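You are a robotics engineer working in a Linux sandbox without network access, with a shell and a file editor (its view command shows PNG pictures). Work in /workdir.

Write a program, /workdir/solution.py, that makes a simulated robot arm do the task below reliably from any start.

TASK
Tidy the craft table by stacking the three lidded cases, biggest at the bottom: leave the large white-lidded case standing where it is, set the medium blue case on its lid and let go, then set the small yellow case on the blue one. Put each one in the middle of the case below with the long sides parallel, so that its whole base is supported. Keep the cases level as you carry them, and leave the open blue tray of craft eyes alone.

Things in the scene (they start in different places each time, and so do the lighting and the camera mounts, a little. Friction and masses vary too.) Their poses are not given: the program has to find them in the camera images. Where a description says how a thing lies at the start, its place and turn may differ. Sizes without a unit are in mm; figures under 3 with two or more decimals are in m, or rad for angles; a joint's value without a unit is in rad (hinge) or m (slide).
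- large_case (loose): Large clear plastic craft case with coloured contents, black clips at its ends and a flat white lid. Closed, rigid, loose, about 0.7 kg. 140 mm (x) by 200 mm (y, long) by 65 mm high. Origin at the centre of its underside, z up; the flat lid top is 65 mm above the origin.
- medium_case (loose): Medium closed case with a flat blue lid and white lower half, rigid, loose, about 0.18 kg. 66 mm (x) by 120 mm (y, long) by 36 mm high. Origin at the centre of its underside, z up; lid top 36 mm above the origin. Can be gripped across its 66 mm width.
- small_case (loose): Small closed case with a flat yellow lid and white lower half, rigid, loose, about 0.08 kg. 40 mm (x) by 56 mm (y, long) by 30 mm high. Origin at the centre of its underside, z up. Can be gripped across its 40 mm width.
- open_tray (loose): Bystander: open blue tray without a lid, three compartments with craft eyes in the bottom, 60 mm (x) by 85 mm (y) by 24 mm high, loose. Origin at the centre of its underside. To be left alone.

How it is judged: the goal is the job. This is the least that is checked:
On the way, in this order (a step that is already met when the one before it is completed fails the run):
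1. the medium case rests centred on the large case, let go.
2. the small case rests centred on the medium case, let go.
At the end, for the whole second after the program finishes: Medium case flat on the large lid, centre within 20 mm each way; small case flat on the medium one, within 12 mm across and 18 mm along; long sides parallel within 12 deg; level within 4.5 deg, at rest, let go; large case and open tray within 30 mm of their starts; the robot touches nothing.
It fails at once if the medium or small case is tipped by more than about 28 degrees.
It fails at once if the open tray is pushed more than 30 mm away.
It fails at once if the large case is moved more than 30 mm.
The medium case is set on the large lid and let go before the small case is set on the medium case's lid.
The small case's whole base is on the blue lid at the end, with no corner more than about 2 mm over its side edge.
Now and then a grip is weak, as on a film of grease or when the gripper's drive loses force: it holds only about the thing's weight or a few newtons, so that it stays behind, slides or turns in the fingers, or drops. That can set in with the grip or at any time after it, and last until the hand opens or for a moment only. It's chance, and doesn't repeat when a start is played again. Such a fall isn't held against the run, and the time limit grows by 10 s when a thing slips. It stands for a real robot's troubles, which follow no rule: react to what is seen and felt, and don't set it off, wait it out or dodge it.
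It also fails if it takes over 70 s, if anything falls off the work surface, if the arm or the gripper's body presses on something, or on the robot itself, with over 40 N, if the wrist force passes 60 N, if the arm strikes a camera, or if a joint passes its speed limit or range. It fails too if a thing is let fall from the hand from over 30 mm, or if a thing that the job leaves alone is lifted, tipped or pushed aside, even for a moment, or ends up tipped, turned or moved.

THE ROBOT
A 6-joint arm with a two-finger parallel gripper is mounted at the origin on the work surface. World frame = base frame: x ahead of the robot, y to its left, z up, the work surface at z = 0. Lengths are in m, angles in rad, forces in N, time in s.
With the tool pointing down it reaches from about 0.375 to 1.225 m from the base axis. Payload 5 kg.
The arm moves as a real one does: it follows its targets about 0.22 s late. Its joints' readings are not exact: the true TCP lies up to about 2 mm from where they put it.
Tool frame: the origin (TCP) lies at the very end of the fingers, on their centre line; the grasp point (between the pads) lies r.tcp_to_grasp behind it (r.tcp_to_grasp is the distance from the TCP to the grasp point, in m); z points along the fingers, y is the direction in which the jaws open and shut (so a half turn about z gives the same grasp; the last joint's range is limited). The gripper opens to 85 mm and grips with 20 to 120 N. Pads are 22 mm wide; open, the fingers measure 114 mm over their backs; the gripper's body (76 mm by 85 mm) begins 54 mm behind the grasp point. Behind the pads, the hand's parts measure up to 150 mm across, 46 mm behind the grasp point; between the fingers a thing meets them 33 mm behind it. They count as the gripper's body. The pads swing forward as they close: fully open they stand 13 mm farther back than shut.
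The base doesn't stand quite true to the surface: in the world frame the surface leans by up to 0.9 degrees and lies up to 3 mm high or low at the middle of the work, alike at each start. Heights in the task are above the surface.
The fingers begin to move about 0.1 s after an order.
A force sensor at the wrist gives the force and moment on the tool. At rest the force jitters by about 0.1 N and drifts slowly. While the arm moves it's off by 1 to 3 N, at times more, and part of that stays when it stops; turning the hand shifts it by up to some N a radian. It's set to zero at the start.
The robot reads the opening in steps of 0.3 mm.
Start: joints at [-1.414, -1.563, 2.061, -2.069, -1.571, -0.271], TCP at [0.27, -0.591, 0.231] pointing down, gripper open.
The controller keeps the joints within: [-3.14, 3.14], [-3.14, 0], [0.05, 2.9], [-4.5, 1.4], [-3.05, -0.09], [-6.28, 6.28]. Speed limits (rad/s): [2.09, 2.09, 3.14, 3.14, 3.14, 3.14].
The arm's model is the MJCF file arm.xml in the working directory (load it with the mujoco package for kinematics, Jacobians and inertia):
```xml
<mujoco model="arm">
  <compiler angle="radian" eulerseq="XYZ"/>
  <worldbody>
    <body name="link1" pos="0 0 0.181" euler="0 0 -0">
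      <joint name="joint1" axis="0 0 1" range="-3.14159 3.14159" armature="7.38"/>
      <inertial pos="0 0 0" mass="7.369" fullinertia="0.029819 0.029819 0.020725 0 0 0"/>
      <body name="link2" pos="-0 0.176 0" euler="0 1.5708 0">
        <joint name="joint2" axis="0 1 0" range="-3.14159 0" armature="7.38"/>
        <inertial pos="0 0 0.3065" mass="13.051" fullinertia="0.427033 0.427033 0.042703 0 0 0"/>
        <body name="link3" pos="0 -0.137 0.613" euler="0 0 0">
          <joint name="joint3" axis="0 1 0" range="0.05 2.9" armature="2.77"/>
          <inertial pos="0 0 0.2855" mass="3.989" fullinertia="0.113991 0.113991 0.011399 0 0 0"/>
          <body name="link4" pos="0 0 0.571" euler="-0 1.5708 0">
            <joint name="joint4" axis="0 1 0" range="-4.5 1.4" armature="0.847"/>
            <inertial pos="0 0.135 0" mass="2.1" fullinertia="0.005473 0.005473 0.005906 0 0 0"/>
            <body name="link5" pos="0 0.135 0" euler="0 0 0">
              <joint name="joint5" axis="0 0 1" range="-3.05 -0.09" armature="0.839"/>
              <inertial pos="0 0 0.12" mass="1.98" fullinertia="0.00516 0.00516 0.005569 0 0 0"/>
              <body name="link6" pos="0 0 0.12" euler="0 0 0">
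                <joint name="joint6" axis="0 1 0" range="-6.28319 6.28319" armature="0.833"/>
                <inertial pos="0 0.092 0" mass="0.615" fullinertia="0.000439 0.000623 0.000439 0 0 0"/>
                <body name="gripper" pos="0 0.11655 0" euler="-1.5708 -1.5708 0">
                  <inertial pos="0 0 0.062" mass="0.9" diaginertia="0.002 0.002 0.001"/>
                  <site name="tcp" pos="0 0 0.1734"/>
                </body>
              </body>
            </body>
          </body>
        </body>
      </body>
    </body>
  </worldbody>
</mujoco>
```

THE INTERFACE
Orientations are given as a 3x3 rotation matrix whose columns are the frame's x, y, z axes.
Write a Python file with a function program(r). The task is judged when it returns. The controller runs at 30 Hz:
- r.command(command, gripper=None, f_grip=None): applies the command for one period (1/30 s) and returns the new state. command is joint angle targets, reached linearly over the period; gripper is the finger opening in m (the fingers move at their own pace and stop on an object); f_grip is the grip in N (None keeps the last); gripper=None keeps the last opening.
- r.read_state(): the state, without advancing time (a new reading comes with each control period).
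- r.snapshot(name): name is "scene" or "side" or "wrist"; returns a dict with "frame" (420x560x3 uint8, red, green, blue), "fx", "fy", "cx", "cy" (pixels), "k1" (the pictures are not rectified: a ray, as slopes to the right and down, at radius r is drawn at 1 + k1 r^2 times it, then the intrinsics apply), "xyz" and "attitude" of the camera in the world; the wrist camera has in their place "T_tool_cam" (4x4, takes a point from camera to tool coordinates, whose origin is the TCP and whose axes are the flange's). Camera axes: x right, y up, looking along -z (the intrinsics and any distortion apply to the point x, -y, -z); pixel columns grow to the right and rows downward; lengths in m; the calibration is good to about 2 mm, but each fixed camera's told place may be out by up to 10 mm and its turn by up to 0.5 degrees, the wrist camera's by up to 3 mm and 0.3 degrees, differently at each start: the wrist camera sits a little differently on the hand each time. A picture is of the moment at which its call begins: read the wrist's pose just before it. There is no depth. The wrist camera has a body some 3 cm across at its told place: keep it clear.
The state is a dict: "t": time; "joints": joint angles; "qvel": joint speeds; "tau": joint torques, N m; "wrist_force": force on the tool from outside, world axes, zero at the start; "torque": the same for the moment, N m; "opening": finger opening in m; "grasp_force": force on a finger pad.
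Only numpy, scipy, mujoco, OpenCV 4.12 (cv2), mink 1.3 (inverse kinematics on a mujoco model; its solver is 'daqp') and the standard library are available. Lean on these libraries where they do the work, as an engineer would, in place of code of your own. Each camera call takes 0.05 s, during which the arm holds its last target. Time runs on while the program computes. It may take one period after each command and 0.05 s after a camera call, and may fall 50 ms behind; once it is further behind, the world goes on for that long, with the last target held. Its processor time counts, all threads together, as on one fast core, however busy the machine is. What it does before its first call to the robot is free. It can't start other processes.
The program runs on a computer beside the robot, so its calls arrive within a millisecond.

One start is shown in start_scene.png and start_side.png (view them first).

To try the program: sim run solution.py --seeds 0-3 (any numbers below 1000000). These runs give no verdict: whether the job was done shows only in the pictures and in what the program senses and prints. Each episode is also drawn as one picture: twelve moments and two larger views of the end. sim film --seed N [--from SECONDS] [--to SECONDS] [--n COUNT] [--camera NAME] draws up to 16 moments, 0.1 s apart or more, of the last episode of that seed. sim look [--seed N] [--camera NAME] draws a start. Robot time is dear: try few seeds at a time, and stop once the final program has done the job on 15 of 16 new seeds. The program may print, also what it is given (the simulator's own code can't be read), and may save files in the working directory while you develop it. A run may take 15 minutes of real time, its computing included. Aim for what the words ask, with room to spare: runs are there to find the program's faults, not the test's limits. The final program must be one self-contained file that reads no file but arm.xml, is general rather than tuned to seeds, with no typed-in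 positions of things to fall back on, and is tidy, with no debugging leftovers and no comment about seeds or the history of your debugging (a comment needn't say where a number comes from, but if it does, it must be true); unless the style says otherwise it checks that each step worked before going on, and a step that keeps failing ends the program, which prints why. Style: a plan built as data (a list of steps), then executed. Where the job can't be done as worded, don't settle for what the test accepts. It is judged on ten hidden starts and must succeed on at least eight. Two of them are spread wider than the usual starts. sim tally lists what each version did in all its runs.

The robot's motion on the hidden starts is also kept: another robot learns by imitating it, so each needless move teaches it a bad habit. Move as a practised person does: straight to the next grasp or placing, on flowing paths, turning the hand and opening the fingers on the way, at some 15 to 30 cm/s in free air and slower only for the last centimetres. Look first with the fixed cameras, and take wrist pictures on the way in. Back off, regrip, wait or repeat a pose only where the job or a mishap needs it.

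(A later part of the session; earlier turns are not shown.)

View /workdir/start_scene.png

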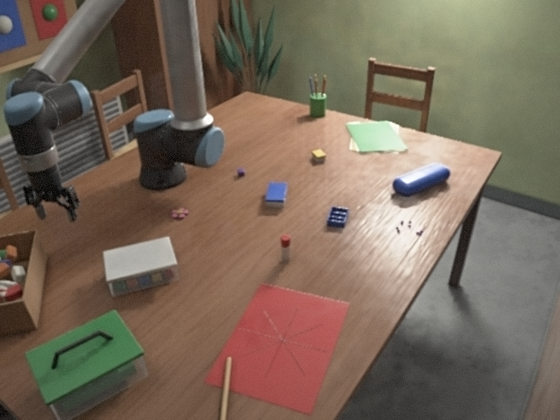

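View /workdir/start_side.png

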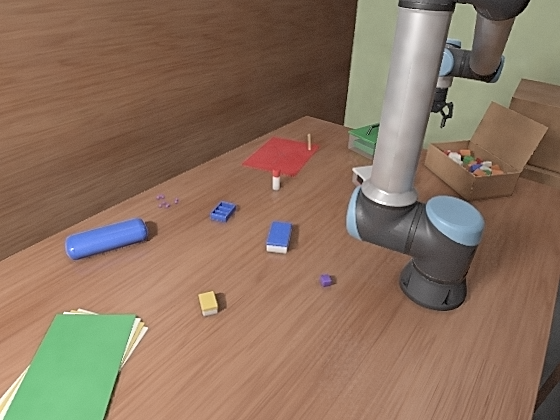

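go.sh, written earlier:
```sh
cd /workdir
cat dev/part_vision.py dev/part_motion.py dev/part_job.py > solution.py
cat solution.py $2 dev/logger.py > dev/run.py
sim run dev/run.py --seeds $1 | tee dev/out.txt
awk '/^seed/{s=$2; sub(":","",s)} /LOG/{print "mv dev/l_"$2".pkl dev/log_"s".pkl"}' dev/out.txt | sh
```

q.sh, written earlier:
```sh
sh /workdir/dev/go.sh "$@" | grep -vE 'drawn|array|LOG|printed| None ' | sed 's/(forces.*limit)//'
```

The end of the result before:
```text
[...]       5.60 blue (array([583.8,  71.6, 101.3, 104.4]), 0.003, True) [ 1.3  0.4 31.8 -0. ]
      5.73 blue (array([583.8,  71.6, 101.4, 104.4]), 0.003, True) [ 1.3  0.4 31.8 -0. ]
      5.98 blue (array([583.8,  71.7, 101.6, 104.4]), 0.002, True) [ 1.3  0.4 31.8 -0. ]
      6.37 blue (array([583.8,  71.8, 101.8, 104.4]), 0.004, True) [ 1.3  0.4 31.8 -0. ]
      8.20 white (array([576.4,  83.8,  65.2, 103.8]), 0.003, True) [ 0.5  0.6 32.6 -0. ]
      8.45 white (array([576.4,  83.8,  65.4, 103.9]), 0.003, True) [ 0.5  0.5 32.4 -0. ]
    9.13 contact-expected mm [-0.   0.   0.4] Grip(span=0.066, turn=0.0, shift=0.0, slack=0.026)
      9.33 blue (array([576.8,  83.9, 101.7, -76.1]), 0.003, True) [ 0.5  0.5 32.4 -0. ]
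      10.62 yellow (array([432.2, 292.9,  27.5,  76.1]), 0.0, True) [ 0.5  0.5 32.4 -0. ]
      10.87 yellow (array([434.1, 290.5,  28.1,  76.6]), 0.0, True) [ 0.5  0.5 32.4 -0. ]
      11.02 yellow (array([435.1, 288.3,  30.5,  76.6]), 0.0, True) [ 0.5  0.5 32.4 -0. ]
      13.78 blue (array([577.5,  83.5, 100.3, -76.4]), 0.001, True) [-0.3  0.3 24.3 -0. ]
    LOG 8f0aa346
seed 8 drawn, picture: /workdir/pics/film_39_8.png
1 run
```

```bash
cd /workdir; python3 dev/show.py 8 4.7 5.5; echo; python3 dev/show.py 8 13.2 14; python3 dev/pick.py 8:5.03 8:13.5 8:13.78
```

View /workdir/dev/w.png

```text
4.72 [570.3  35.2 111.5] [555.5 -21.9 116.1] v276 g0 o65.7 f33.8 [-1.3  0.3 -2.7] [-0.0  0.0  0.2]
4.75 [572.5  43.4 110.1] [558.0 -13.0 115.6] v278 g0 o65.7 f33.8 [-0.1  1.3 -3.1] [0.2 0.1 0.3]
4.78 [575.8  55.9 107.3] [560.5  -4.1 114.9] v277 g0 o65.7 f33.8 [-0.0  1.5 -3.1] [0.3 0.0 0.2]
4.87 [578.4  65.7 103.9] [566.7  18.0 112.5] v258 g0 o65.7 f33.8 [ 0.7  2.8 -0.2] [ 2.6 -0.8  0.1]
4.90 [579.5  70.0 101.8] [568.8  25.9 111.4] v241 g0 o65.7 f33.8 [-0.0  1.8 -1.0] [ 1.0 -0.2  0.0]
4.93 [580.3  73.4  99.6] [570.7  33.4 110.2] v230 g69 o65.7 f33.8 [-1.0  2.5 -0.7] [ 1.2 -0.3  0.1]
4.97 [581.0  76.0  97.3] [572.6  40.5 108.8] v216 g69 o65.7 f33.8 [-1.5  1.4 -1.1] [ 1.5 -0.3  0.1]
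5.00 [581.4  77.8  95.0] [574.2  47.0 107.2] v197 g69 o65.7 f33.8 [-1.0  1.5 -2.2] [ 1.9 -0.4  0.1]
5.03 [581.6  79.3  91.2] [575.7  52.8 105.5] v177 g69 o68.1 f0.0 [-0.7  1.4  0.7] [ 1.5 -0.4  0.1]
5.12 [581.6  79.6  87.8] [578.5  64.3 100.6] v124 g69 o68.7 f3.4 [4.8 3.8 2.8] [  5.0 -19.5  -0.1]
5.15 [581.3  79.9  85.8] [579.3  67.6  98.7] v109 g0 o68.7 f0.0 [-0.1  0.9 -0.1] [ 1.5 -0.3  0.1]
5.18 [580.8  80.4  83.9] [579.8  70.3  96.7] v95 g0 o68.7 f1.0 [-2.8 -0.0  1.2] [-2.7  5.1  0.4]
5.22 [580.3  80.9  82.0] [580.2  72.5  94.7] v86 g0 o68.7 f0.0 [-0.1  1.4  0.2] [ 1.0 -0.2  0.2]
5.25 [579.7  81.6  80.2] [580.5  74.3  92.7] v52 g0 o65.4 f18.2 [-3.1  0.7 25.9] [-8.6  9.1 -0.6]
5.28 [579.7  81.6  98.9] [581.5  75.4  91.6] v53 g85 o65.4 f26.3 [-9.4 -5.2 45.8] [-19.9  28.0  -0.6]
5.32 [579.7  81.6  98.9] [582.3  76.3  91.0] v28 g85 o65.4 f27.7 [-6.9 -9.6 45.6] [-29.9  19.0  -0.4]
5.35 [579.7  81.6  98.9] [582.5  77.2  91.3] v39 g85 o65.1 f28.7 [ 1.5 -4.2 16.6] [-12.8  -5.4   0.3]
5.38 [579.7  81.6  98.9] [581.5  78.4  91.5] v50 g85 o68.7 f0.0 [-2.1  0.5 -1.7] [0.7 0.9 0.2]
5.42 [579.7  81.6  98.9] [580.5  79.3  92.1] v39 g85 o73.1 f0.0 [-1.4  0.8 -0.8] [0.7 0.7 0.2]
5.45 [579.7  81.6  98.9] [580.2  79.9  93.1] v38 g85 o77.6 f0.0 [-0.7  1.3  0.1] [0.5 0.3 0.2]

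13.20 [513.0 176.1 159.6] [483.8 220.4 151.4] v252 g0 o39.7 f30.3 [-2.8  2.8 -1.4] [0.4 0.3 0.6]
13.23 [517.9 168.9 159.4] [488.4 213.7 153.3] v252 g0 o39.7 f30.3 [-2.6  1.9 -1.6] [0.4 0.1 0.5]
13.27 [522.9 161.8 159.1] [493.2 206.8 154.8] v254 g0 o39.7 f30.3 [-1.5  3.3 -0.3] [0.5 0.2 0.5]
13.30 [527.8 154.6 158.6] [497.9 199.9 155.9] v254 g0 o39.7 f30.3 [-1.0  4.5  0.7] [0.5 0.1 0.4]
13.33 [532.8 147.5 158.1] [502.7 193.0 156.7] v256 g0 o39.7 f30.3 [-1.1  3.9 -1.3] [0.3 0.1 0.5]
13.37 [537.7 140.3 157.3] [507.6 186.0 157.2] v257 g0 o39.7 f30.3 [-2.7  2.6 -0.5] [0.1 0.2 0.4]
13.40 [542.7 133.2 156.3] [512.5 178.9 157.6] v257 g0 o39.7 f30.3 [-2.7  2.5 -0.8] [0.1 0.0 0.4]
13.43 [547.6 126.1 155.1] [517.3 171.8 157.7] v257 g0 o39.7 f30.3 [-2.2  2.1  0.0] [0.2 0.0 0.4]
13.47 [552.5 119.1 153.5] [522.2 164.8 157.6] v260 g0 o39.7 f30.3 [-2.7  2.2 -0.1] [0.3 0.1 0.4]
13.50 [557.1 112.4 151.6] [527.1 157.7 157.3] v259 g43 o39.7 f30.3 [-0.7  1.0 -0.8] [0.1 0.1 0.4]
13.53 [564.0 102.4 147.8] [532.0 150.6 156.8] v258 g43 o39.7 f30.3 [ 0.3 -0.2 -0.5] [0.1 0.0 0.3]
13.62 [569.5  94.6 143.0] [544.3 133.0 154.3] v244 g43 o42.6 f0.0 [0.5 0.7 1.2] [-1.2 -1.3  0.4]
13.65 [571.8  91.1 139.9] [548.7 126.6 153.0] v227 g43 o42.6 f0.0 [-0.5  1.9  0.8] [-0.3 -0.6  0.3]
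13.68 [573.6  88.4 136.6] [552.8 120.6 151.5] v220 g0 o42.6 f0.0 [-0.3  1.3  0.1] [-0.5 -0.5  0.2]
13.72 [574.9  86.4 133.2] [556.6 114.9 149.6] v207 g0 o42.6 f0.0 [-1.9  1.7 -0.3] [-0.6 -0.7  0.3]
13.75 [575.8  85.0 129.9] [560.2 109.7 147.4] v193 g0 o42.6 f0.0 [-0.9  1.5  0.8] [-0.9 -0.7  0.4]
13.78 [576.4  83.8 124.6] [563.3 105.0 145.0] v176 g0 o39.1 f0.0 [0.3 1.9 1.1] [-0.9 -0.8  0.3]
13.87 [576.6  83.6 120.4] [569.3  95.8 137.9] v135 g0 o26.9 f0.0 [-0.4  0.2  0.2] [-1.0 -0.7  0.3]
13.90 [576.7  83.5 118.7] [570.9  93.1 135.1] v113 g66 o21.9 f4.4 [-1.2  1.6  6.2] [ 4.6 -1.4  0.6]
13.93 [576.8  83.4 117.3] [573.8  91.1 133.9] v123 g66 o16.9 f37.9 [-7.0 18.8 77.1] [51.6 10.3  2.3]
```

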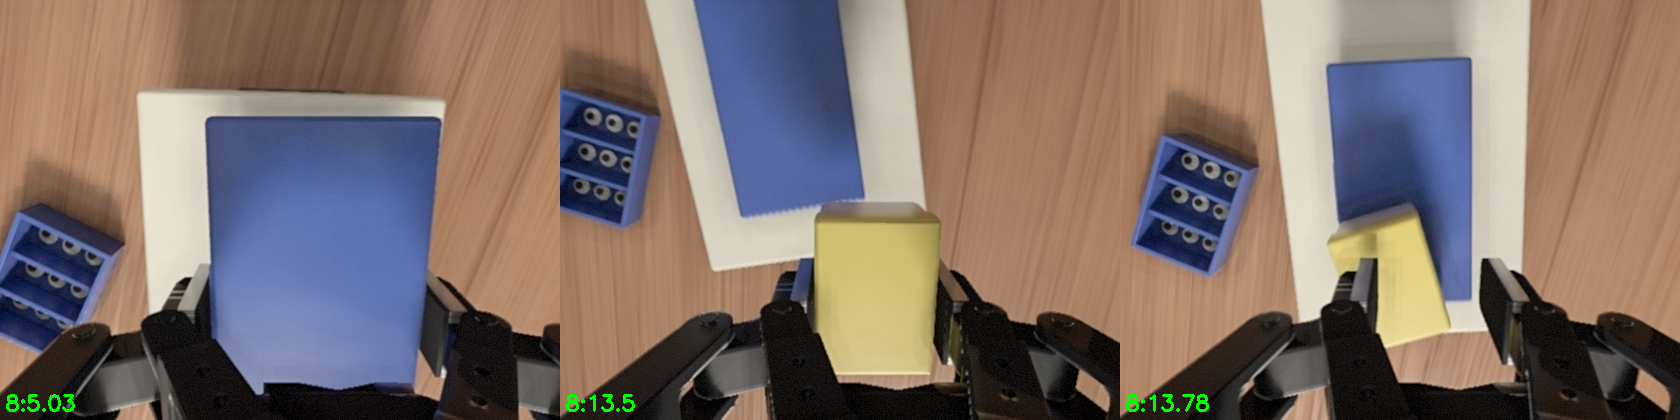

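```bash
cd /workdir; PYTHONPATH=dev python3 - <<'E'
from ed import Ed
m=Ed('motion')
m.rep("GRIP_FORCE = 30.0","GRIP_FORCE = 22.0                         # light, so that a case pushed from below gives way")
m.span("    def halt(","    def stop_descent",'''    def halt(self, move, floor=-np.inf):
        """Brake along a move, staying above the height floor."""
        for rate in np.linspace(0.85, 0.0, 7):
            pose = move.advance(rate * PERIOD)
            pose[2] = max(pose[2], floor)
            self.step(pose)

''')
j=Ed('job')
j.span('            if arm.state["opening"] < self.grip.span - 0.005:',"                raise StepFailed(f\"the {case.name} slipped",'''            if arm.state["opening"] < gripped_at - 0.002 and arm.state["grasp_force"] < 1.0:
                arm.opening = self.grip.opening
                arm.halt(move, floor=top if move.remaining < 0.12 else -np.inf)
''')
j.rep("        path = arch(arm.target, goal + CREEP_HEIGHT * UP, goal[2] + CLEARANCE, 0.04, 0.01)","        top, gripped_at = goal[2] + CLEARANCE, min(arm.state[\"opening\"], self.grip.span)\n        path = arch(arm.target, goal + CREEP_HEIGHT * UP, top, straight_up=0.04, straight_down=0.01)")
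j.rep("arch(arm.target, goal, top, 0.04, 0.06), looks=(0.19, 0.12, LAST_LOOK))","path, looks=(0.19, 0.12, 0.07))")
j.rep("        move = Move(path, looks=(0.19","        path = arch(arm.target, goal, top, straight_up=0.04, straight_down=0.06)\n        move = Move(path, looks=(0.19")
j.span("LAST_LOOK =","CREEP_HEIGHT =","")
E
mk(){ sed -i "s/_D={.*}/_D=$1/" dev/inj.py; }; sed -i 's/d+.17/d+.11/; s/+.003/+.0015/' dev/inj.py
mk "{1:1.65,3:1.45}"; sh dev/go.sh 8 dev/inj.py | cut -c1-110;  mk "{2:0.8,3:0.3}"; sh dev/q.sh 5 dev/inj.py
```

```text
seed 8: ran (20.32 s, 0.23 s of it while the program computed)
  peaks (forces smoothed over 0.04 s; joint_speed as a share of its limit): {'wrist_N': 59.15, 'joint_speed': 
  printed:
      1.77 blue None None
      2.02 blue (array([ 494.6, -229.2,   31.3,  111.1]), 0.001, True) None
      2.20 blue (array([ 494.8, -230. ,   32.2,  110.8]), 0.001, True) None
      5.02 white (array([576.8,  84.1,  64.7, 103.7]), 0.0, True) [ 1.3  0.4 31.3 -0. ]
    5.13 contact-expected mm [  3.2 -17.6  29.2] Grip(span=0.066, turn=0.0, shift=0.0, slack=0.026)
    place failed, recovering: the medium case is not seen lying flat on the large case
      5.48 blue (array([588.9,  74.5, 101.2, 106.7]), 0.002, True) [ 1.3  0.4 31.3 -0. ]
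      5.57 blue (array([588.9,  74.5, 101.2, 106.7]), 0.002, True) [ 1.3  0.4 31.3 -0. ]
      5.78 blue (array([588.9,  74.5, 101.4, 106.7]), 0.002, True) [ 1.3  0.4 31.3 -0. ]
      6.17 blue (array([589. ,  74.6, 102. , 106.7]), 0.004, True) [ 1.3  0.4 31.3 -0. ]
      8.00 white (array([576.4,  83.9,  65.2, 103.8]), 0.003, True) [ 0.5  0.6 32.4 -0. ]
      8.28 white (array([576.5,  83.7,  65.4, 103.9]), 0.003, True) [ 0.5  0.6 32.4 -0. ]
    8.97 contact-expected mm [-0.   0.   0.5] Grip(span=0.066, turn=0.0, shift=0.0, slack=0.026)
      9.17 blue (array([576.8,  83.8, 101.7, -76.2]), 0.003, True) [ 0.5  0.6 32.4 -0. ]
      10.45 yellow (array([432.2, 293. ,  27.3,  76.5]), 0.0, True) [ 0.5  0.6 32.4 -0. ]
      10.70 yellow (array([434.1, 290.5,  28.1,  76.6]), 0.0, True) [ 0.5  0.6 32.4 -0. ]
      10.85 yellow (array([435.1, 288.4,  30.4,  76.5]), 0.001, True) [ 0.5  0.6 32.4 -0. ]
      13.62 blue (array([577.7,  83.5,  99.9, -76.4]), 0.001, True) [ 1.2  0.9 10.7 -0. ]
    place failed, recovering: the small case slipped out of the fingers
      14.13 yellow (array([575.2,  93.7, 128.7,  86.2]), 0.0, True) [ 1.2  0.9 10.7 -0. ]
      14.32 yellow (array([575.3,  93.7, 128.6,  86.2]), 0.0, True) [ 1.2  0.9 10.7 -0. ]
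      14.63 yellow (array([575.2,  93.9, 128.6,  86.1]), 0.0, True) [ 1.2  0.9 10.7 -0. ]
      14.88 yellow (array([576.1,  93.3, 129.4,  85.8]), 0.001, True) [ 1.2  0.9 10.7 -0. ]
      16.85 blue (array([577.2,  84. , 100.4, -76.4]), 0.0, True) [-0.8  0.3 23.1 -0. ]
      17.10 blue (array([576.9,  84. , 100.4, -76.3]), 0.0, True) [-0.6  0.4 23.3 -0. ]
    17.82 contact-expected mm [ 0.  -0.   0.2] Grip(span=0.04, turn=0.0, shift=0.0, slack=0.026)
      17.98 yellow (array([577.6,  83.1, 130.8, -75.9]), 0.004, True) [-0.6  0.4 23.3 -0. ]
      17.98 blue (array([576.6,  83.9, 100.3, -76. ]), 0.001, True) [-0.6  0.4 23.3 -0. ]
      18.97 blue (array([576.8,  84.5, 101.6, -76.2]), 0.001, True) [-0.6  0.4 23.3 -0. ]
      18.97 white (array([576.4,  84.3,  66.7, 103.8]), 0.007, True) [-0.6  0.4 23.3 -0. ]
      18.97 yellow (array([577.7,  83. , 130.1, -76. ]), 0.001, True) [-0.6  0.4 23.3 -0. ]
      18.97 blue (array([576.8,  84.5, 101.6, -76.2]), 0.001, True) [-0.6  0.4 23.3 -0. ]
    FINAL [ 0.  -0.4 34.9  0. ] [ 1.7  0.5 28.5  0.2]
    The three cases are stacked.
    LOG 8f0aa346
seed 8 drawn, picture: /workdir/pics/film_40_8.png
1 run
seed 5: ran (23.47 s, 0.21 s of it while the program computed)
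  peaks : {'wrist_N': 16.31, 'joint_speed': 0.36}
    6.58 contact-expected mm [-0.   0.1 -0.3] Grip(span=0.066, turn=0.0, shift=0.0, slack=0.026)
    place failed, recovering: the small case slipped out of the fingers
    place failed, recovering: the small case slipped out of the fingers
    20.98 contact-expected mm [-0.  -0.  -0.2] Grip(span=0.04, turn=0.0, shift=0.0, slack=0.026)
    FINAL [ 1.2 -0.2 34.8  0.2] [ 2.3  0.4 30.1 -0.3]
    The three cases are stacked.
1 run
```

```bash
cd /workdir; PYTHONPATH=dev python3 - <<'E'
from ed import Ed
j=Ed('job')
j.rep("move, crept = Move(path, looks, end_speed=CREEP_SPEED), 0.0","move, crept, sagged = Move(path, looks, end_speed=CREEP_SPEED), 0.0, False")
j.rep("            arm.step(move.advance(PERIOD) - crept * UP)\n",'''            # After the grip has sagged the case may hang lower, so it is landed more gently.
            sagged = sagged or arm.state["grasp_force"] < 0.5 * GRIP_FORCE
            pace = 0.4 if sagged and 0.004 < move.remaining < 0.04 else 1.0
            arm.step(move.advance(pace * PERIOD) - crept * UP)
''')
E
cat > dev/inj2.py <<'E'

_cg=Job.choose_grip
Job.choose_grip=lambda s,c: Grip(.056,np.pi/2,.01,.012) if c is SMALL else Grip(.066,0.,-.0165,.012)
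E
sh dev/q.sh 14 dev/inj2.py; python3 -m pyflakes solution.py; sed -n '/^# -* the steps/,$p' solution.py; awk 'length>115' solution.py; wc -l solution.py
```

```text
seed 14: ran (16.55 s, 0.15 s of it while the program computed)
  peaks : {'wrist_N': 23.91, 'joint_speed': 0.41}
    7.87 contact-expected mm [-0.1 -0.  -2.9] Grip(span=0.066, turn=0.0, shift=-0.0165, slack=0.012)
    14.05 contact-expected mm [ 0.1  0.  -0.8] Grip(span=0.056, turn=1.5707963267948966, shift=0.01, slack=0.012)
    FINAL [-0.9 -0.6 35.6  0. ] [ 0.6  0.5 28.8  0.2]
    The three cases are stacked.
1 run
# ---------------------------------------------------------------- the steps

WORK_CENTRE, WORK_REACH = np.array([0.55, 0.0]), 0.75   # the square in front of the arm that is searched
TIP_CLEARANCE = 0.009      # fingertips above a gripped case's underside
LOOK_HEIGHT = 0.14         # TCP above a lid that the wrist camera has yet to see
CLEARANCE = 0.05           # the hand, or the case in it, above a lid that it crosses
CREEP_HEIGHT = 0.004       # a case is lowered slowly from this far above a lid
CONTACT_FORCE = 2.5
BUMP_FORCE = 7.0


@dataclass(frozen=True)
class Grip:
    span: float     # the case's size between the pads
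    turn: float     # the hand's yaw from the case's long side
    shift: float    # the hand's distance from the case's centre, along the gripped sides
    slack: float    # how much wider than the span the fingers open

    @property
    def opening(self):
        return min(MAX_OPENING, self.span + self.slack)

    def hand_pose(self, case, lid, near_yaw):
        depth = case.height - TIP_CLEARANCE + finger_setback(self.span)
        pose = compose(lid + (0, 0, -depth, self.turn), np.array([self.shift, 0, 0, 0]))
        pose[3] = near_yaw + wrap_half_turn(pose[3] - near_yaw)
        return pose


class Job:
    """What is known of the cases, and one method for each action in the plan."""

    def __init__(self, robot):
        self.arm = Arm(robot)
        self.lids = {}          # the latest pose of each case
        self.sighted = set()    # cases whose pose comes from the wrist camera
        self.survey_corrected = False
        self.grip = None
        self.in_hand = None     # the held case's pose, relative to the hand

    def run(self, step):
        if step.action in ("pick", "place") and self.is_seated(step.case, step.onto):
            return
        getattr(self, step.action)(step)

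    # Actions

    def survey(self, step):
        """Find the three cases with the fixed cameras."""
        views = self.arm.fixed_views()
        for case in (LARGE, MEDIUM, SMALL):
            pose = locate(views, case, self.levels(case)[:1], WORK_CENTRE, WORK_REACH)
            if pose is None:
                raise StepFailed(f"the fixed cameras do not show the {case.name}")
            self.lids[case] = pose

    def pick(self, step):
        """Reach for a case, steering by wrist pictures, and grip it."""
        arm, case = self.arm, step.case
        self.grip = grip = self.choose_grip(case)
        goal = grip.hand_pose(case, self.lids[case], arm.target[3])
        top = self.lids[case][2] + (CLEARANCE if case in self.sighted else LOOK_HEIGHT)
        top = max(top, self.highest_between(arm.target, goal) + CLEARANCE / 2)
        path = arch(arm.target, goal, top, straight_up=0.04, straight_down=0.06)
        move = Move(path, looks=(0.19, 0.12, 0.07))
        passing = move.remaining_over(self.lids[step.onto], within=0.2)
        while not move.done:
            if move.remaining < 0.25:
                arm.opening = grip.opening
            if move.look_due():
                self.steer_to_case(move, case, step.onto)
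            elif 0.22 < move.remaining < passing and step.onto not in self.sighted:
                self.glimpse(arm.wrist_view(move)[0], step.onto)
                passing = 0.0
            arm.follow(move)
            if move.remaining < 0.05 and arm.push() > BUMP_FORCE:
                arm.stop_descent()
                self.rise(step)
                raise StepFailed(f"the fingers met something on the way to the {case.name}")
        self.close_on(case)

    def place(self, step):
        """Carry the held case to the middle of a lid, lower it until it bears, and let go."""
        arm, case, onto = self.arm, step.case, step.onto
        if onto not in self.sighted:
            # Err towards the wrist camera's side, where the lid's end comes into view.
            self.lids[onto][:3] += rot_z(self.place_pose(case, onto, arm.target[3])[3]) @ (0.01, 0, 0)
        goal = self.place_pose(case, onto, arm.target[3])
        top, gripped_at = goal[2] + CLEARANCE, min(arm.state["opening"], self.grip.span)
        path = arch(arm.target, goal + CREEP_HEIGHT * UP, top, straight_up=0.04, straight_down=0.01)
        looks = (0.06, 0.018, 0.003) if onto in self.sighted else (0.13, 0.06, 0.018, 0.003)
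        move, crept, sagged = Move(path, looks, end_speed=CREEP_SPEED), 0.0, False
        # The slow part of the descent starts higher for a case whose height has not been measured.
        margins = {case: 0.02, onto: 0.0 if onto in self.sighted else 0.008}
        while not (move.remaining < 0.03 and arm.push() > (CONTACT_FORCE if move.done else BUMP_FORCE)):
            if arm.state["opening"] < gripped_at - 0.002 and arm.state["grasp_force"] < 1.0:
                arm.opening = self.grip.opening
                arm.halt(move, floor=top if move.remaining < 0.12 else -np.inf)
                raise StepFailed(f"the {case.name} slipped out of the fingers")
            if move.look_due():
                self.steer_to_lid(move, case, onto, margins)
            if move.done:
                crept += CREEP_SPEED * PERIOD
                if arm.target[2] < self.lids[onto][2] - 0.02:
                    raise Stuck(f"no lid was felt under the {case.name}, so it stays in the hand")
            # After the grip has sagged the case may hang lower, so it is landed more gently.
            sagged = sagged or arm.state["grasp_force"] < 0.5 * GRIP_FORCE
            pace = 0.4 if sagged and 0.004 < move.remaining < 0.04 else 1.0
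            arm.step(move.advance(pace * PERIOD) - crept * UP)
        self.let_go(case, onto)

    def withdraw(self, step):
        """Lift the hand clear and check the whole stack."""
        self.lift_to(self.lids[step.case][2] + CLEARANCE)
        view, _ = self.arm.wrist_view()
        for placed in PLAN:
            if placed.action == "place":
                self.check_seated(view, placed.case, placed.onto)

    def find(self, step):
        """After a mishap, look for a case around the hand with all three cameras."""
        arm, case = self.arm, step.case
        self.sighted.discard(case)
        arm.wait(lambda state: np.abs(state["qvel"]).max() < 0.1, 0.6)
        views = arm.fixed_views()
        view, hand = arm.wrist_view()
        pose = locate(views + [view], case, self.levels(case), hand[:2], 0.25)
        if pose is None:
            raise StepFailed(f"the {case.name} is not to be seen with its lid up")
        self.lids[case] = pose
        self.note(case, sight(view, case, pose))

    def rise(self, step):
        """Lift the hand for a wider view."""
        self.lift_to(self.arm.target[2] + 0.08)

    # Parts of actions

    def lift_to(self, height):
        arm = self.arm
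        if height > arm.target[2] + 0.005:
            move = Move(np.array([arm.target, arm.target + (height - arm.target[2]) * UP]))
            while not move.done:
                arm.follow(move)

    def glimpse(self, view, case):
        """Measure a lid that is needed later, if it happens to be in the picture."""
        fit = None if case in self.sighted else fit_lid(view, case, self.lids[case], min_sides=1.3)
        if fit and fit.complete:
            self.note(case, fit)

    def steer_to_case(self, move, case, onto):
        view, _ = self.arm.wrist_view(move)
        self.note(case, sight(view, case, self.lids[case]))
        self.glimpse(view, onto)
        goal = self.grip.hand_pose(case, self.lids[case], move.goal[3])
        if len(move.looks) < 2 and case not in self.sighted:
            self.arm.halt(move)
            raise StepFailed(f"the wrist camera does not show the {case.name}")
        if np.linalg.norm((goal - move.goal) * METRIC) > max(0.012, 0.6 * (move.remaining - 0.04)):
            self.arm.halt(move)
            raise StepFailed(f"the {case.name} lies too far off to steer to")
        move.retarget(goal, settled_at=0.045)

    def close_on(self, case):
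        arm, grip = self.arm, self.grip
        arm.wait(lambda state: arm.pose()[2] < arm.target[2] + 0.004, 0.5)
        arm.opening = 0.0
        firm = arm.wait(lambda state: state["grasp_force"] > 0.6 * GRIP_FORCE
                        or state["opening"] < grip.span - 0.005, 0.8)
        if not firm or abs(arm.state["opening"] - grip.span) > 0.005:
            felt = f"{1000 * arm.state['opening']:.0f} mm at {arm.state['grasp_force']:.0f} N"
            arm.open(grip.opening)
            raise StepFailed(f"no firm grip on the {case.name} ({felt})")
        self.in_hand = np.r_[relative(self.lids[case], arm.pose())[:3], -grip.turn]

    def steer_to_lid(self, move, case, onto, margins):
        """Measure the held case and the lid below in one picture, and cut their margins."""
        view, hand = self.arm.wrist_view(move)
        held = fit_lid(view, case, compose(hand, self.in_hand), view.usable_in_hand, may_tilt=True)
        if held:
            self.in_hand[:3] = relative(held.pose, hand)[:3]
            margins[case] = max(CREEP_HEIGHT, case.length / 2 * np.sin(held.tilt))
        slow = len(move.looks) < 2
        if (slow or onto not in self.sighted) and self.measure_below(view, onto, case, compose(hand, self.in_hand)):
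            margins[onto] = 0.0
        move.retarget(self.place_pose(case, onto, move.goal[3]) + sum(margins.values()) * UP, settled_at=0.008)

    def measure_below(self, view, onto, case, case_pose):
        """Measure a lid that a case partly hides; a partial view never overrules a complete one."""
        known = onto in self.sighted
        fit = fit_lid(view, onto, self.lids[onto], view.without(case, case_pose), doubt=0.015 if known else 0.035)
        if fit and (fit.complete or not known):
            self.note(onto, fit)
        return fit is not None

    def let_go(self, case, onto):
        arm = self.arm
        self.lids[case] = compose(arm.pose(), self.in_hand)
        arm.opening = self.grip.opening
        arm.stop_descent()
        if not arm.open(self.grip.opening):
            raise Stuck("the fingers do not open")
        self.check_seated(arm.wrist_view()[0], case, onto)

    def check_seated(self, view, case, onto):
        fit = fit_lid(view, case, self.lids[case], view.usable_in_hand)
        if not fit:
            raise StepFailed(f"the {case.name} is not seen lying flat on the {onto.name}")
        self.note(case, fit)
        self.measure_below(view, onto, case, fit.pose)
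        if not self.is_seated(case, onto):
            raise StepFailed(f"the {case.name} is not square in the middle of the {onto.name}")

    # Knowledge of the scene

    def note(self, case, fit):
        """Take in a wrist measurement. The first one also shows the fixed cameras' common error."""
        if not fit:
            return
        if fit.complete:
            if not self.survey_corrected:
                error = (fit.pose - self.lids[case]) * (1, 1, 0, 0)
                self.lids = {other: lid + error for other, lid in self.lids.items()}
                self.survey_corrected = True
            self.sighted.add(case)
        self.lids[case] = fit.pose

    def is_seated(self, case, onto):
        error = np.abs(relative(self.lids[case] - case.height * UP, self.lids[onto]))
        across = min(0.01, (onto.width - case.width) / 4)
        return case in self.sighted and np.all(error < (0.01, across, 0.007, np.radians(5)))

    def levels(self, case):
        """Where a case can stand: on the table, or on the lid of a bigger case."""
        bigger = [(other, lid) for other, lid in self.lids.items() if other.width > case.width]
        table = (case.height, lambda pose: all(distance_outside(pose, *below) > 0 for below in bigger))
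        return [table] + [(below[1][2] + case.height, lambda pose, below=below: distance_outside(pose, *below) < 0.01)
                          for below in bigger]

    def highest_between(self, start, goal):
        """The height of the highest lid that the hand sweeps over between two poses."""
        line = np.linspace(start, goal, 40)
        return max(lid[2] for case, lid in self.lids.items() if distance_outside(line, case, lid).min() < 0.08)

    def choose_grip(self, case):
        """Across the middle of the case, unless a neighbour leaves a finger no room."""
        sides = [(span, turn) for span, turn in ((case.width, 0.0), (case.length, np.pi / 2))
                 if span < MAX_OPENING - 0.015]
        grips = [Grip(span, turn, share * case.width, slack) for share in (0.0, 0.25, -0.25)
                 for span, turn in sides for slack in (0.026, 0.012)]
        grip = max(grips, key=lambda grip: min(self.finger_room(case, grip), 0.004))
        if case in self.sighted and self.finger_room(case, grip) < -0.004:
            raise Stuck(f"the {case.name} lies too close to another case for the fingers")
        return grip

    def finger_room(self, case, grip):
        """The least gap between the open fingers, which thicken upwards, and another case."""
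        hand = grip.hand_pose(case, self.lids[case], 0.0)
        room = np.inf
        for other, lid in self.lids.items():
            overlap = lid[2] - hand[2] - finger_setback(grip.span)
            if other is not case and overlap > 0:
                thickness = np.interp(overlap, (0.03, 0.055), (0.015, 0.033))
                half_width = np.interp(overlap, (0.03, 0.055), (0.012, 0.02))
                backs = np.array([(x, side * (grip.opening / 2 + y)) for side in (1, -1)
                                  for x in (-half_width, 0, half_width) for y in (0, thickness / 2, thickness)])
                room = min(room, distance_outside(hand[:2] + backs @ rot_z(hand[3])[:2, :2].T, other, lid).min())
        return room

    def place_pose(self, case, onto, near_yaw):
        """The hand pose that sets the held case in the middle of a lid."""
        lid = self.lids[onto] + case.height * UP
        yaw = near_yaw + wrap_half_turn(lid[3] - self.in_hand[3] - near_yaw)
        return np.r_[lid[:3] - rot_z(yaw) @ self.in_hand[:3], yaw]


def program(r):
    job, steps, failures = Job(r), list(PLAN), Counter()
    try:
        while steps:
            step = steps.pop(0)
            try:
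                job.run(step)
            except StepFailed as failure:
                failures[step] += 1
                if failures[step] == MAX_TRIES:
                    raise Stuck(f"{step.action} failed {MAX_TRIES} times: {failure}") from failure
                print(f"{step.action} failed, recovering: {failure}")
                steps[:0] = [replace(step, action=action) for action in RECOVERY[step.action]]
    except Stuck as reason:
        print(f"Stopped: {reason}")
    else:
        print("The three cases are stacked.")
        if (slow or onto not in self.sighted) and self.measure_below(view, onto, case, compose(hand, self.in_hand)):
        return [table] + [(below[1][2] + case.height, lambda pose, below=below: distance_outside(pose, *below) < 0.01)
866 solution.py
```

```bash
cd /workdir; PYTHONPATH=dev python3 - <<'E'
from ed import Ed
v=Ed('vision')
v.rep('"survey": ["survey"],','"survey": ["overlook"],\n    "overlook": ["overlook"],')
v.rep("levels, centre, reach):","levels, centre, reach, min_score):")
v.rep("best_score, best_pose = 0.4, None","best_score, best_pose = min_score, None")
j=Ed('job')
j.span("        views = self.arm.fixed_views()\n        for case","    def pick(",'''        self.locate_all(self.arm.fixed_views())

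    def overlook(self, step):
        """Survey again from above the middle of the work, a little higher each time."""
        arm = self.arm
        yaw = arm.target[3] - wrap_half_turn(arm.target[3])
        arm.go_straight(np.r_[WORK_CENTRE, max(0.45, arm.target[2] + 0.06), yaw])
        arm.settle()
        self.locate_all(arm.fixed_views() + [arm.wrist_view()[0]])

''')
j.rep('        arm.wait(lambda state: np.abs(state["qvel"]).max() < 0.1, 0.6)\n','        arm.settle()\n')
j.rep("hand[:2], 0.25)","hand[:2], reach=0.25, min_score=0.45)")
j.span("    def lift_to(","    def glimpse",'''    def locate_all(self, views):
        for case in (LARGE, MEDIUM, SMALL):
            pose = locate(views, case, self.levels(case)[:1], WORK_CENTRE, WORK_REACH, min_score=0.6)
            if pose is None:
                raise StepFailed(f"the cameras do not show the {case.name}")
            self.lids[case] = pose

''')
j.rep("        self.lift_to(self.lids[step.case][2] + CLEARANCE)\n",'''        lift = self.lids[step.case][2] + CLEARANCE - self.arm.target[2]
        if lift > 0.01:
            self.arm.go_straight(self.arm.target + lift * UP)
''')
j.rep("self.lift_to(self.arm.target[2] + 0.08)","self.arm.go_straight(self.arm.target + 0.08 * UP)")
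j.span("    def close_on","    def steer_to_lid",'''    def close_on(self, case):
        """Grip a case; a grip that feels weak is taken again on the spot."""
        arm, grip = self.arm, self.grip
        arm.wait(lambda state: arm.pose()[2] < arm.target[2] + 0.004, 0.5)
        for _ in range(2):
            arm.opening = 0.0
            arm.wait(lambda state: state["opening"] < grip.span + 0.002 or state["grasp_force"] > FIRM_FORCE, 1.5)
            firm = arm.wait(lambda state: state["grasp_force"] > FIRM_FORCE, 0.15)
            width = arm.state["opening"]
            right_width = abs(width - grip.span) < 0.005
            if firm and right_width:
                self.in_hand = np.r_[relative(self.lids[case], arm.pose())[:3], -grip.turn]
                return
            arm.open(grip.opening)
            if not right_width:
                raise StepFailed(f"the fingers closed to {1000 * width:.0f} mm, which is not the {case.name}")
        raise StepFailed(f"the grip on the {case.name} stays weak")

''')
j.rep("< 0.5 * GRIP_FORCE","< FIRM_FORCE")
j.rep("CONTACT_FORCE = 2.5\nBUMP_FORCE = 7.0\n","CONTACT_FORCE = 2.5        # upward push that means a landing, when creeping\nBUMP_FORCE = 7.0           # the same at higher speed, where the reading is noisier\nFIRM_FORCE = GRIP_FORCE / 2\n")
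j.rep("across, 0.007,","across, 0.01,")
j.span("        if (slow or onto","        move.retarget(self.place",'''        if slow or onto not in self.sighted:
            if self.measure_below(view, onto, case, compose(hand, self.in_hand)):
                margins[onto] = 0.0
''')
j.span("        return [table] +","    def highest_between",'''        lids = [(lid[2] + case.height, lambda pose, below=(other, lid): distance_outside(pose, *below) < 0.01)
                for other, lid in bigger]
        return [table, *lids]

''')
E
cat > dev/inj2.py <<'E'

def _sv(s,step): s.arm.fixed_views(); raise StepFailed('forced')
Job.survey=_sv
_w=Arm.wait; _n=[0]
def _wait(s,c,t):
    r=_w(s,c,t)
    if t==0.15:
        _n[0]+=1
        if _n[0]==1: print('forced weak',s.state['t']); return False
    return r
Arm.wait=_wait
E
sh dev/q.sh 15 dev/inj2.py;  python3 -m pyflakes solution.py
```

```text
seed 15: stopped at 0.10 s: the program stopped with an error, or used up its computing time (0.1 s)
  peaks : {'wrist_N': 0.02, 'joint_speed': 0.0}
    Traceback (most recent call last):
      File "/workdir/dev/run.py", line 908, in program
        try: _program(R())
             ~~~~~~~~^^^^^
      File "/workdir/dev/run.py", line 871, in program
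        job.run(step)
        ~~~~~~~^^^^^^
      File "/workdir/dev/run.py", line 618, in run
        getattr(self, step.action)(step)
        ~~~~~~~~~~~~~~~~~~~~~~~~~~^^^^^^
      File "/workdir/dev/run.py", line 630, in overlook
        arm.go_straight(np.r_[WORK_CENTRE, max(0.45, arm.target[2] + 0.06), yaw])
        ^^^^^^^^^^^^^^^
    AttributeError: 'Arm' object has no attribute 'go_straight'
    survey failed, recovering: forced
1 run
```

```bash
cd /workdir; PYTHONPATH=dev python3 - <<'E'
from ed import Ed
m=Ed('motion')
m.rep("    def halt(",'''    def go_straight(self, goal):
        move = Move(np.array([self.target, goal]))
        while not move.done:
            self.follow(move)

    def settle(self):
        self.wait(lambda state: np.abs(state["qvel"]).max() < 0.1, 0.6)

    def halt(''')
E
sh dev/q.sh 15 dev/inj2.py;  python3 -m pyflakes solution.py; awk 'length>115' solution.py
```

```text
seed 15: ran (19.58 s, 0.2 s of it while the program computed)
  peaks : {'wrist_N': 14.13, 'joint_speed': 0.25}
    survey failed, recovering: forced
    forced weak 7.1167
    11.20 contact-expected mm [ 0.  -0.  -0.2] Grip(span=0.066, turn=0.0, shift=0.0, slack=0.026)
    17.08 contact-expected mm [ 0.  -0.   1.4] Grip(span=0.04, turn=0.0, shift=0.0, slack=0.026)
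    FINAL [ 0.7  0.8 35.7 -0.1] [ 0.1 -1.1 28.9 -0.1]
    The three cases are stacked.
1 run
```

```bash
cd /workdir; md5sum solution.py; sim run solution.py --seeds 100-107 | sed 's/(forces.*limit)//' | grep -v printed
```

```text
c1f5cdd8aa0ce27139ff3cc794ebf5cb  solution.py
seed 100: ran (21.23 s, 0.17 s of it while the program computed)
  peaks : {'wrist_N': 13.93, 'joint_speed': 0.33}
    The three cases are stacked.
seed 101: ran (19.13 s, 0.17 s of it while the program computed)
  peaks : {'wrist_N': 12.87, 'joint_speed': 0.32}
    The three cases are stacked.
seed 102: ran (15.33 s, 0.17 s of it while the program computed)
  peaks : {'wrist_N': 13.56, 'joint_speed': 0.34}
    The three cases are stacked.
seed 103: ran (18.22 s, 0.16 s of it while the program computed)
  peaks : {'wrist_N': 13.19, 'joint_speed': 0.34}
    The three cases are stacked.
seed 104: ran (15.76 s, 0.16 s of it while the program computed)
  peaks : {'wrist_N': 11.5, 'joint_speed': 0.38}
    The three cases are stacked.
seed 105: ran (17.97 s, 0.17 s of it while the program computed)
  peaks : {'wrist_N': 14.51, 'joint_speed': 0.38}
    The three cases are stacked.
seed 106: ran (18.06 s, 0.12 s of it while the program computed)
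  peaks : {'wrist_N': 12.57, 'joint_speed': 0.31}
    The three cases are stacked.
seed 107: ran (17.62 s, 0.16 s of it while the program computed)
  peaks : {'wrist_N': 11.2, 'joint_speed': 0.33}
    The three cases are stacked.
seed 100 drawn, picture: /workdir/pics/film_52_100.png
seed 101 drawn, picture: /workdir/pics/film_52_101.png
seed 102 drawn, picture: /workdir/pics/film_52_102.png
seed 103 drawn, picture: /workdir/pics/film_52_103.png
seed 104 drawn, picture: /workdir/pics/film_52_104.png
seed 105 drawn, picture: /workdir/pics/film_52_105.png
seed 106 drawn, picture: /workdir/pics/film_52_106.png
seed 107 drawn, picture: /workdir/pics/film_52_107.png
8 run
```

```bash
cd /workdir; sim run solution.py --seeds 108-115 | sed 's/(forces.*limit)//' | grep -vE 'printed|drawn'
python3 - <<'E'
import cv2,glob,numpy as np
F=[]
for s in range(100,116):
    im=cv2.imread(glob.glob(f'pics/film_*_{s}.png')[0])
    w=cv2.resize(im[675:,130:510],(190,225),interpolation=cv2.INTER_AREA)
    c=lambda a:cv2.resize(a[65:170,40:240],(280,147),interpolation=cv2.INTER_CUBIC)
    t=np.hstack([cv2.resize(im[675:,130:510],(248,294),interpolation=cv2.INTER_AREA),np.vstack([c(im[:225,:300]),c(im[450:675,900:])])])
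    F.append(cv2.putText(t,str(s),(3,18),0,.6,(0,255,0),2))
cv2.imwrite('dev/w.png',np.vstack([np.hstack(F[i:i+4]) for i in range(0,16,4)]))
E
```

View /workdir/dev/w.png

```text
seed 108: ran (18.67 s, 0.14 s of it while the program computed)
  peaks : {'wrist_N': 18.02, 'joint_speed': 0.32}
    The three cases are stacked.
seed 109: ran (18.13 s, 0.17 s of it while the program computed)
  peaks : {'wrist_N': 11.48, 'joint_speed': 0.36}
    The three cases are stacked.
seed 110: ran (17.28 s, 0.15 s of it while the program computed)
  peaks : {'wrist_N': 13.8, 'joint_speed': 0.35}
    The three cases are stacked.
seed 111: ran (16.97 s, 0.17 s of it while the program computed)
  peaks : {'wrist_N': 14.13, 'joint_speed': 0.26}
    The three cases are stacked.
seed 112: ran (15.87 s, 0.17 s of it while the program computed)
  peaks : {'wrist_N': 11.72, 'joint_speed': 0.34}
    The three cases are stacked.
seed 113: ran (16.05 s, 0.15 s of it while the program computed)
  peaks : {'wrist_N': 17.15, 'joint_speed': 0.29}
    The three cases are stacked.
seed 114: ran (18.32 s, 0.16 s of it while the program computed)
  peaks : {'wrist_N': 12.23, 'joint_speed': 0.48}
    The three cases are stacked.
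seed 115: ran (15.88 s, 0.15 s of it while the program computed)
  peaks : {'wrist_N': 15.5, 'joint_speed': 0.44}
    The three cases are stacked.
8 run
```

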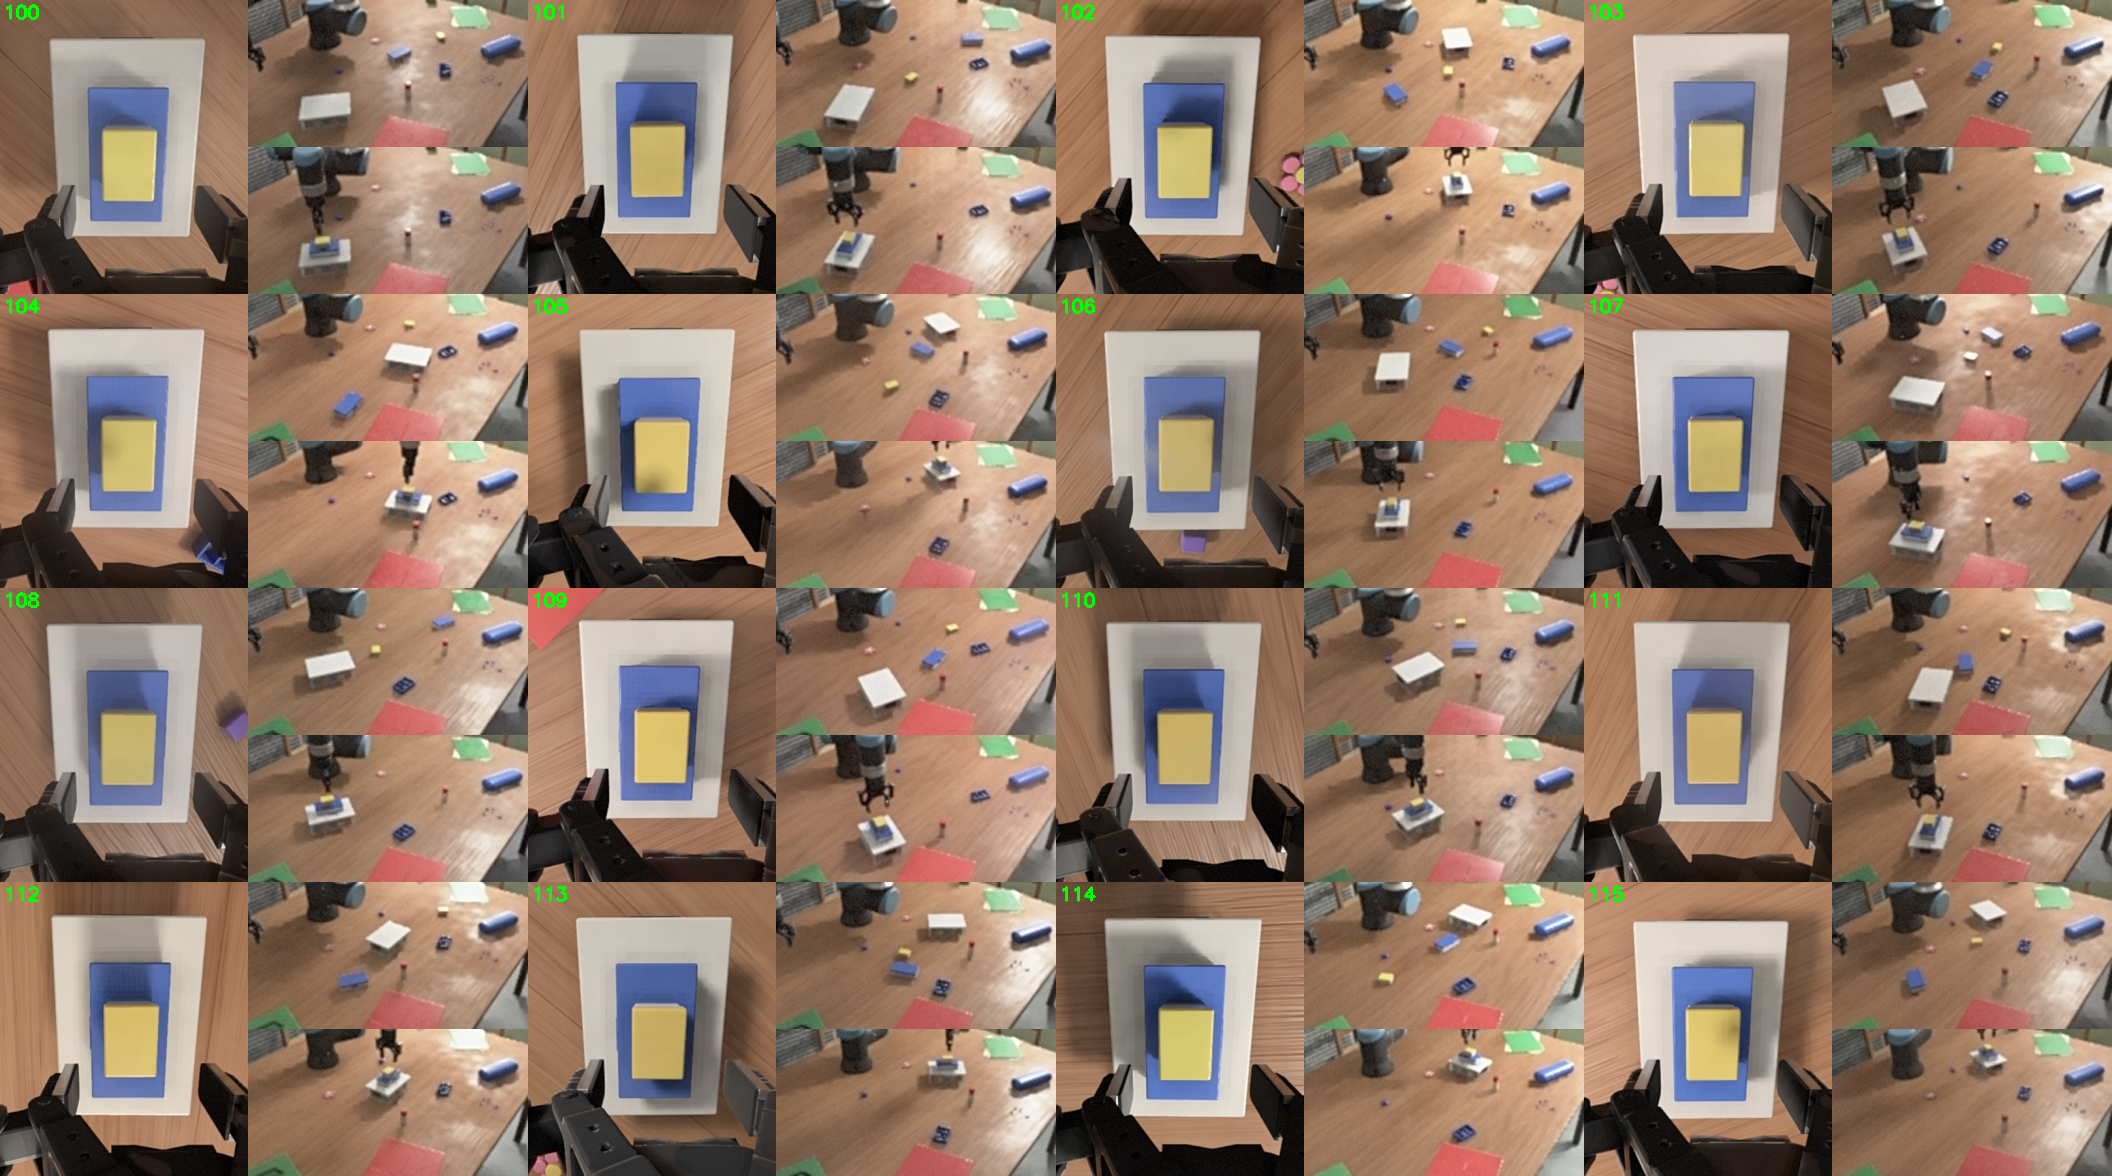

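```bash
cd /workdir; md5sum solution.py; grep -nE 'print\(|open\(|seed|^import|^from' solution.py; sim tally
```

```text
c1f5cdd8aa0ce27139ff3cc794ebf5cb  solution.py
10:from collections import Counter, deque
11:from dataclasses import dataclass, replace
13:import cv2
14:import mink
15:import mujoco
16:import numpy as np
17:from scipy.ndimage import gaussian_filter1d
18:from scipy.optimize import least_squares
19:from scipy.spatial.transform import Rotation
379:        for _, seed in sum(found, []):
380:            near = [[c for c in candidates if np.linalg.norm(c[1][:2] - seed[:2]) < 0.055]
556:    def open(self, opening):
765:            arm.open(grip.opening)
796:        if not arm.open(self.grip.opening):
884:                print(f"{step.action} failed, recovering: {failure}")
887:        print(f"Stopped: {reason}")
889:        print("The three cases are stacked.")
versions 1-4: 20 runs
version 5, dev/run.py: 5 runs, on seeds 2-6; peak wrist force 19 N, highest fall 0 mm, largest shift of a thing to be left alone 0 mm
version 6, dev/run.py: 10 runs, on seeds 4-5,7-10,12-15; peak wrist force 20 N, highest fall 0 mm, largest shift of a thing to be left alone 0 mm
version 7, dev/run.py: 1 runs, on seeds 3; peak wrist force 10 N, highest fall 50 mm, largest shift of a thing to be left alone 0 mm
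version 8, dev/run.py: 1 runs, on seeds 8; peak wrist force 26 N, highest fall 5 mm, largest shift of a thing to be left alone 0 mm
version 9, dev/run.py: 1 runs, on seeds 3; peak wrist force 11 N, highest fall 70 mm, largest shift of a thing to be left alone 0 mm
version 10, dev/run.py: 1 runs, on seeds 8; peak wrist force 66 N, highest fall 28 mm, largest shift of a thing to be left alone 0 mm
version 11, dev/run.py: 1 runs, on seeds 8; peak wrist force 59 N, highest fall 28 mm, largest shift of a thing to be left alone 0 mm
version 12, dev/run.py: 1 runs, on seeds 5; peak wrist force 16 N, highest fall 92 mm, largest shift of a thing to be left alone 0 mm
version 13, dev/run.py: 1 runs, on seeds 14; peak wrist force 24 N, highest fall 0 mm, largest shift of a thing to be left alone 0 mm
version 14, dev/run.py: 1 runs, on seeds 15; peak wrist force 0 N, highest fall 0 mm, largest shift of a thing to be left alone 0 mm
version 15, dev/run.py: 1 runs, on seeds 15; peak wrist force 14 N, highest fall 0 mm, largest shift of a thing to be left alone 0 mm
version 16, solution.py as it stands: 16 runs, on seeds 100-115; peak wrist force 18 N, highest fall 0 mm, largest shift of a thing to be left alone 0 mm
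```

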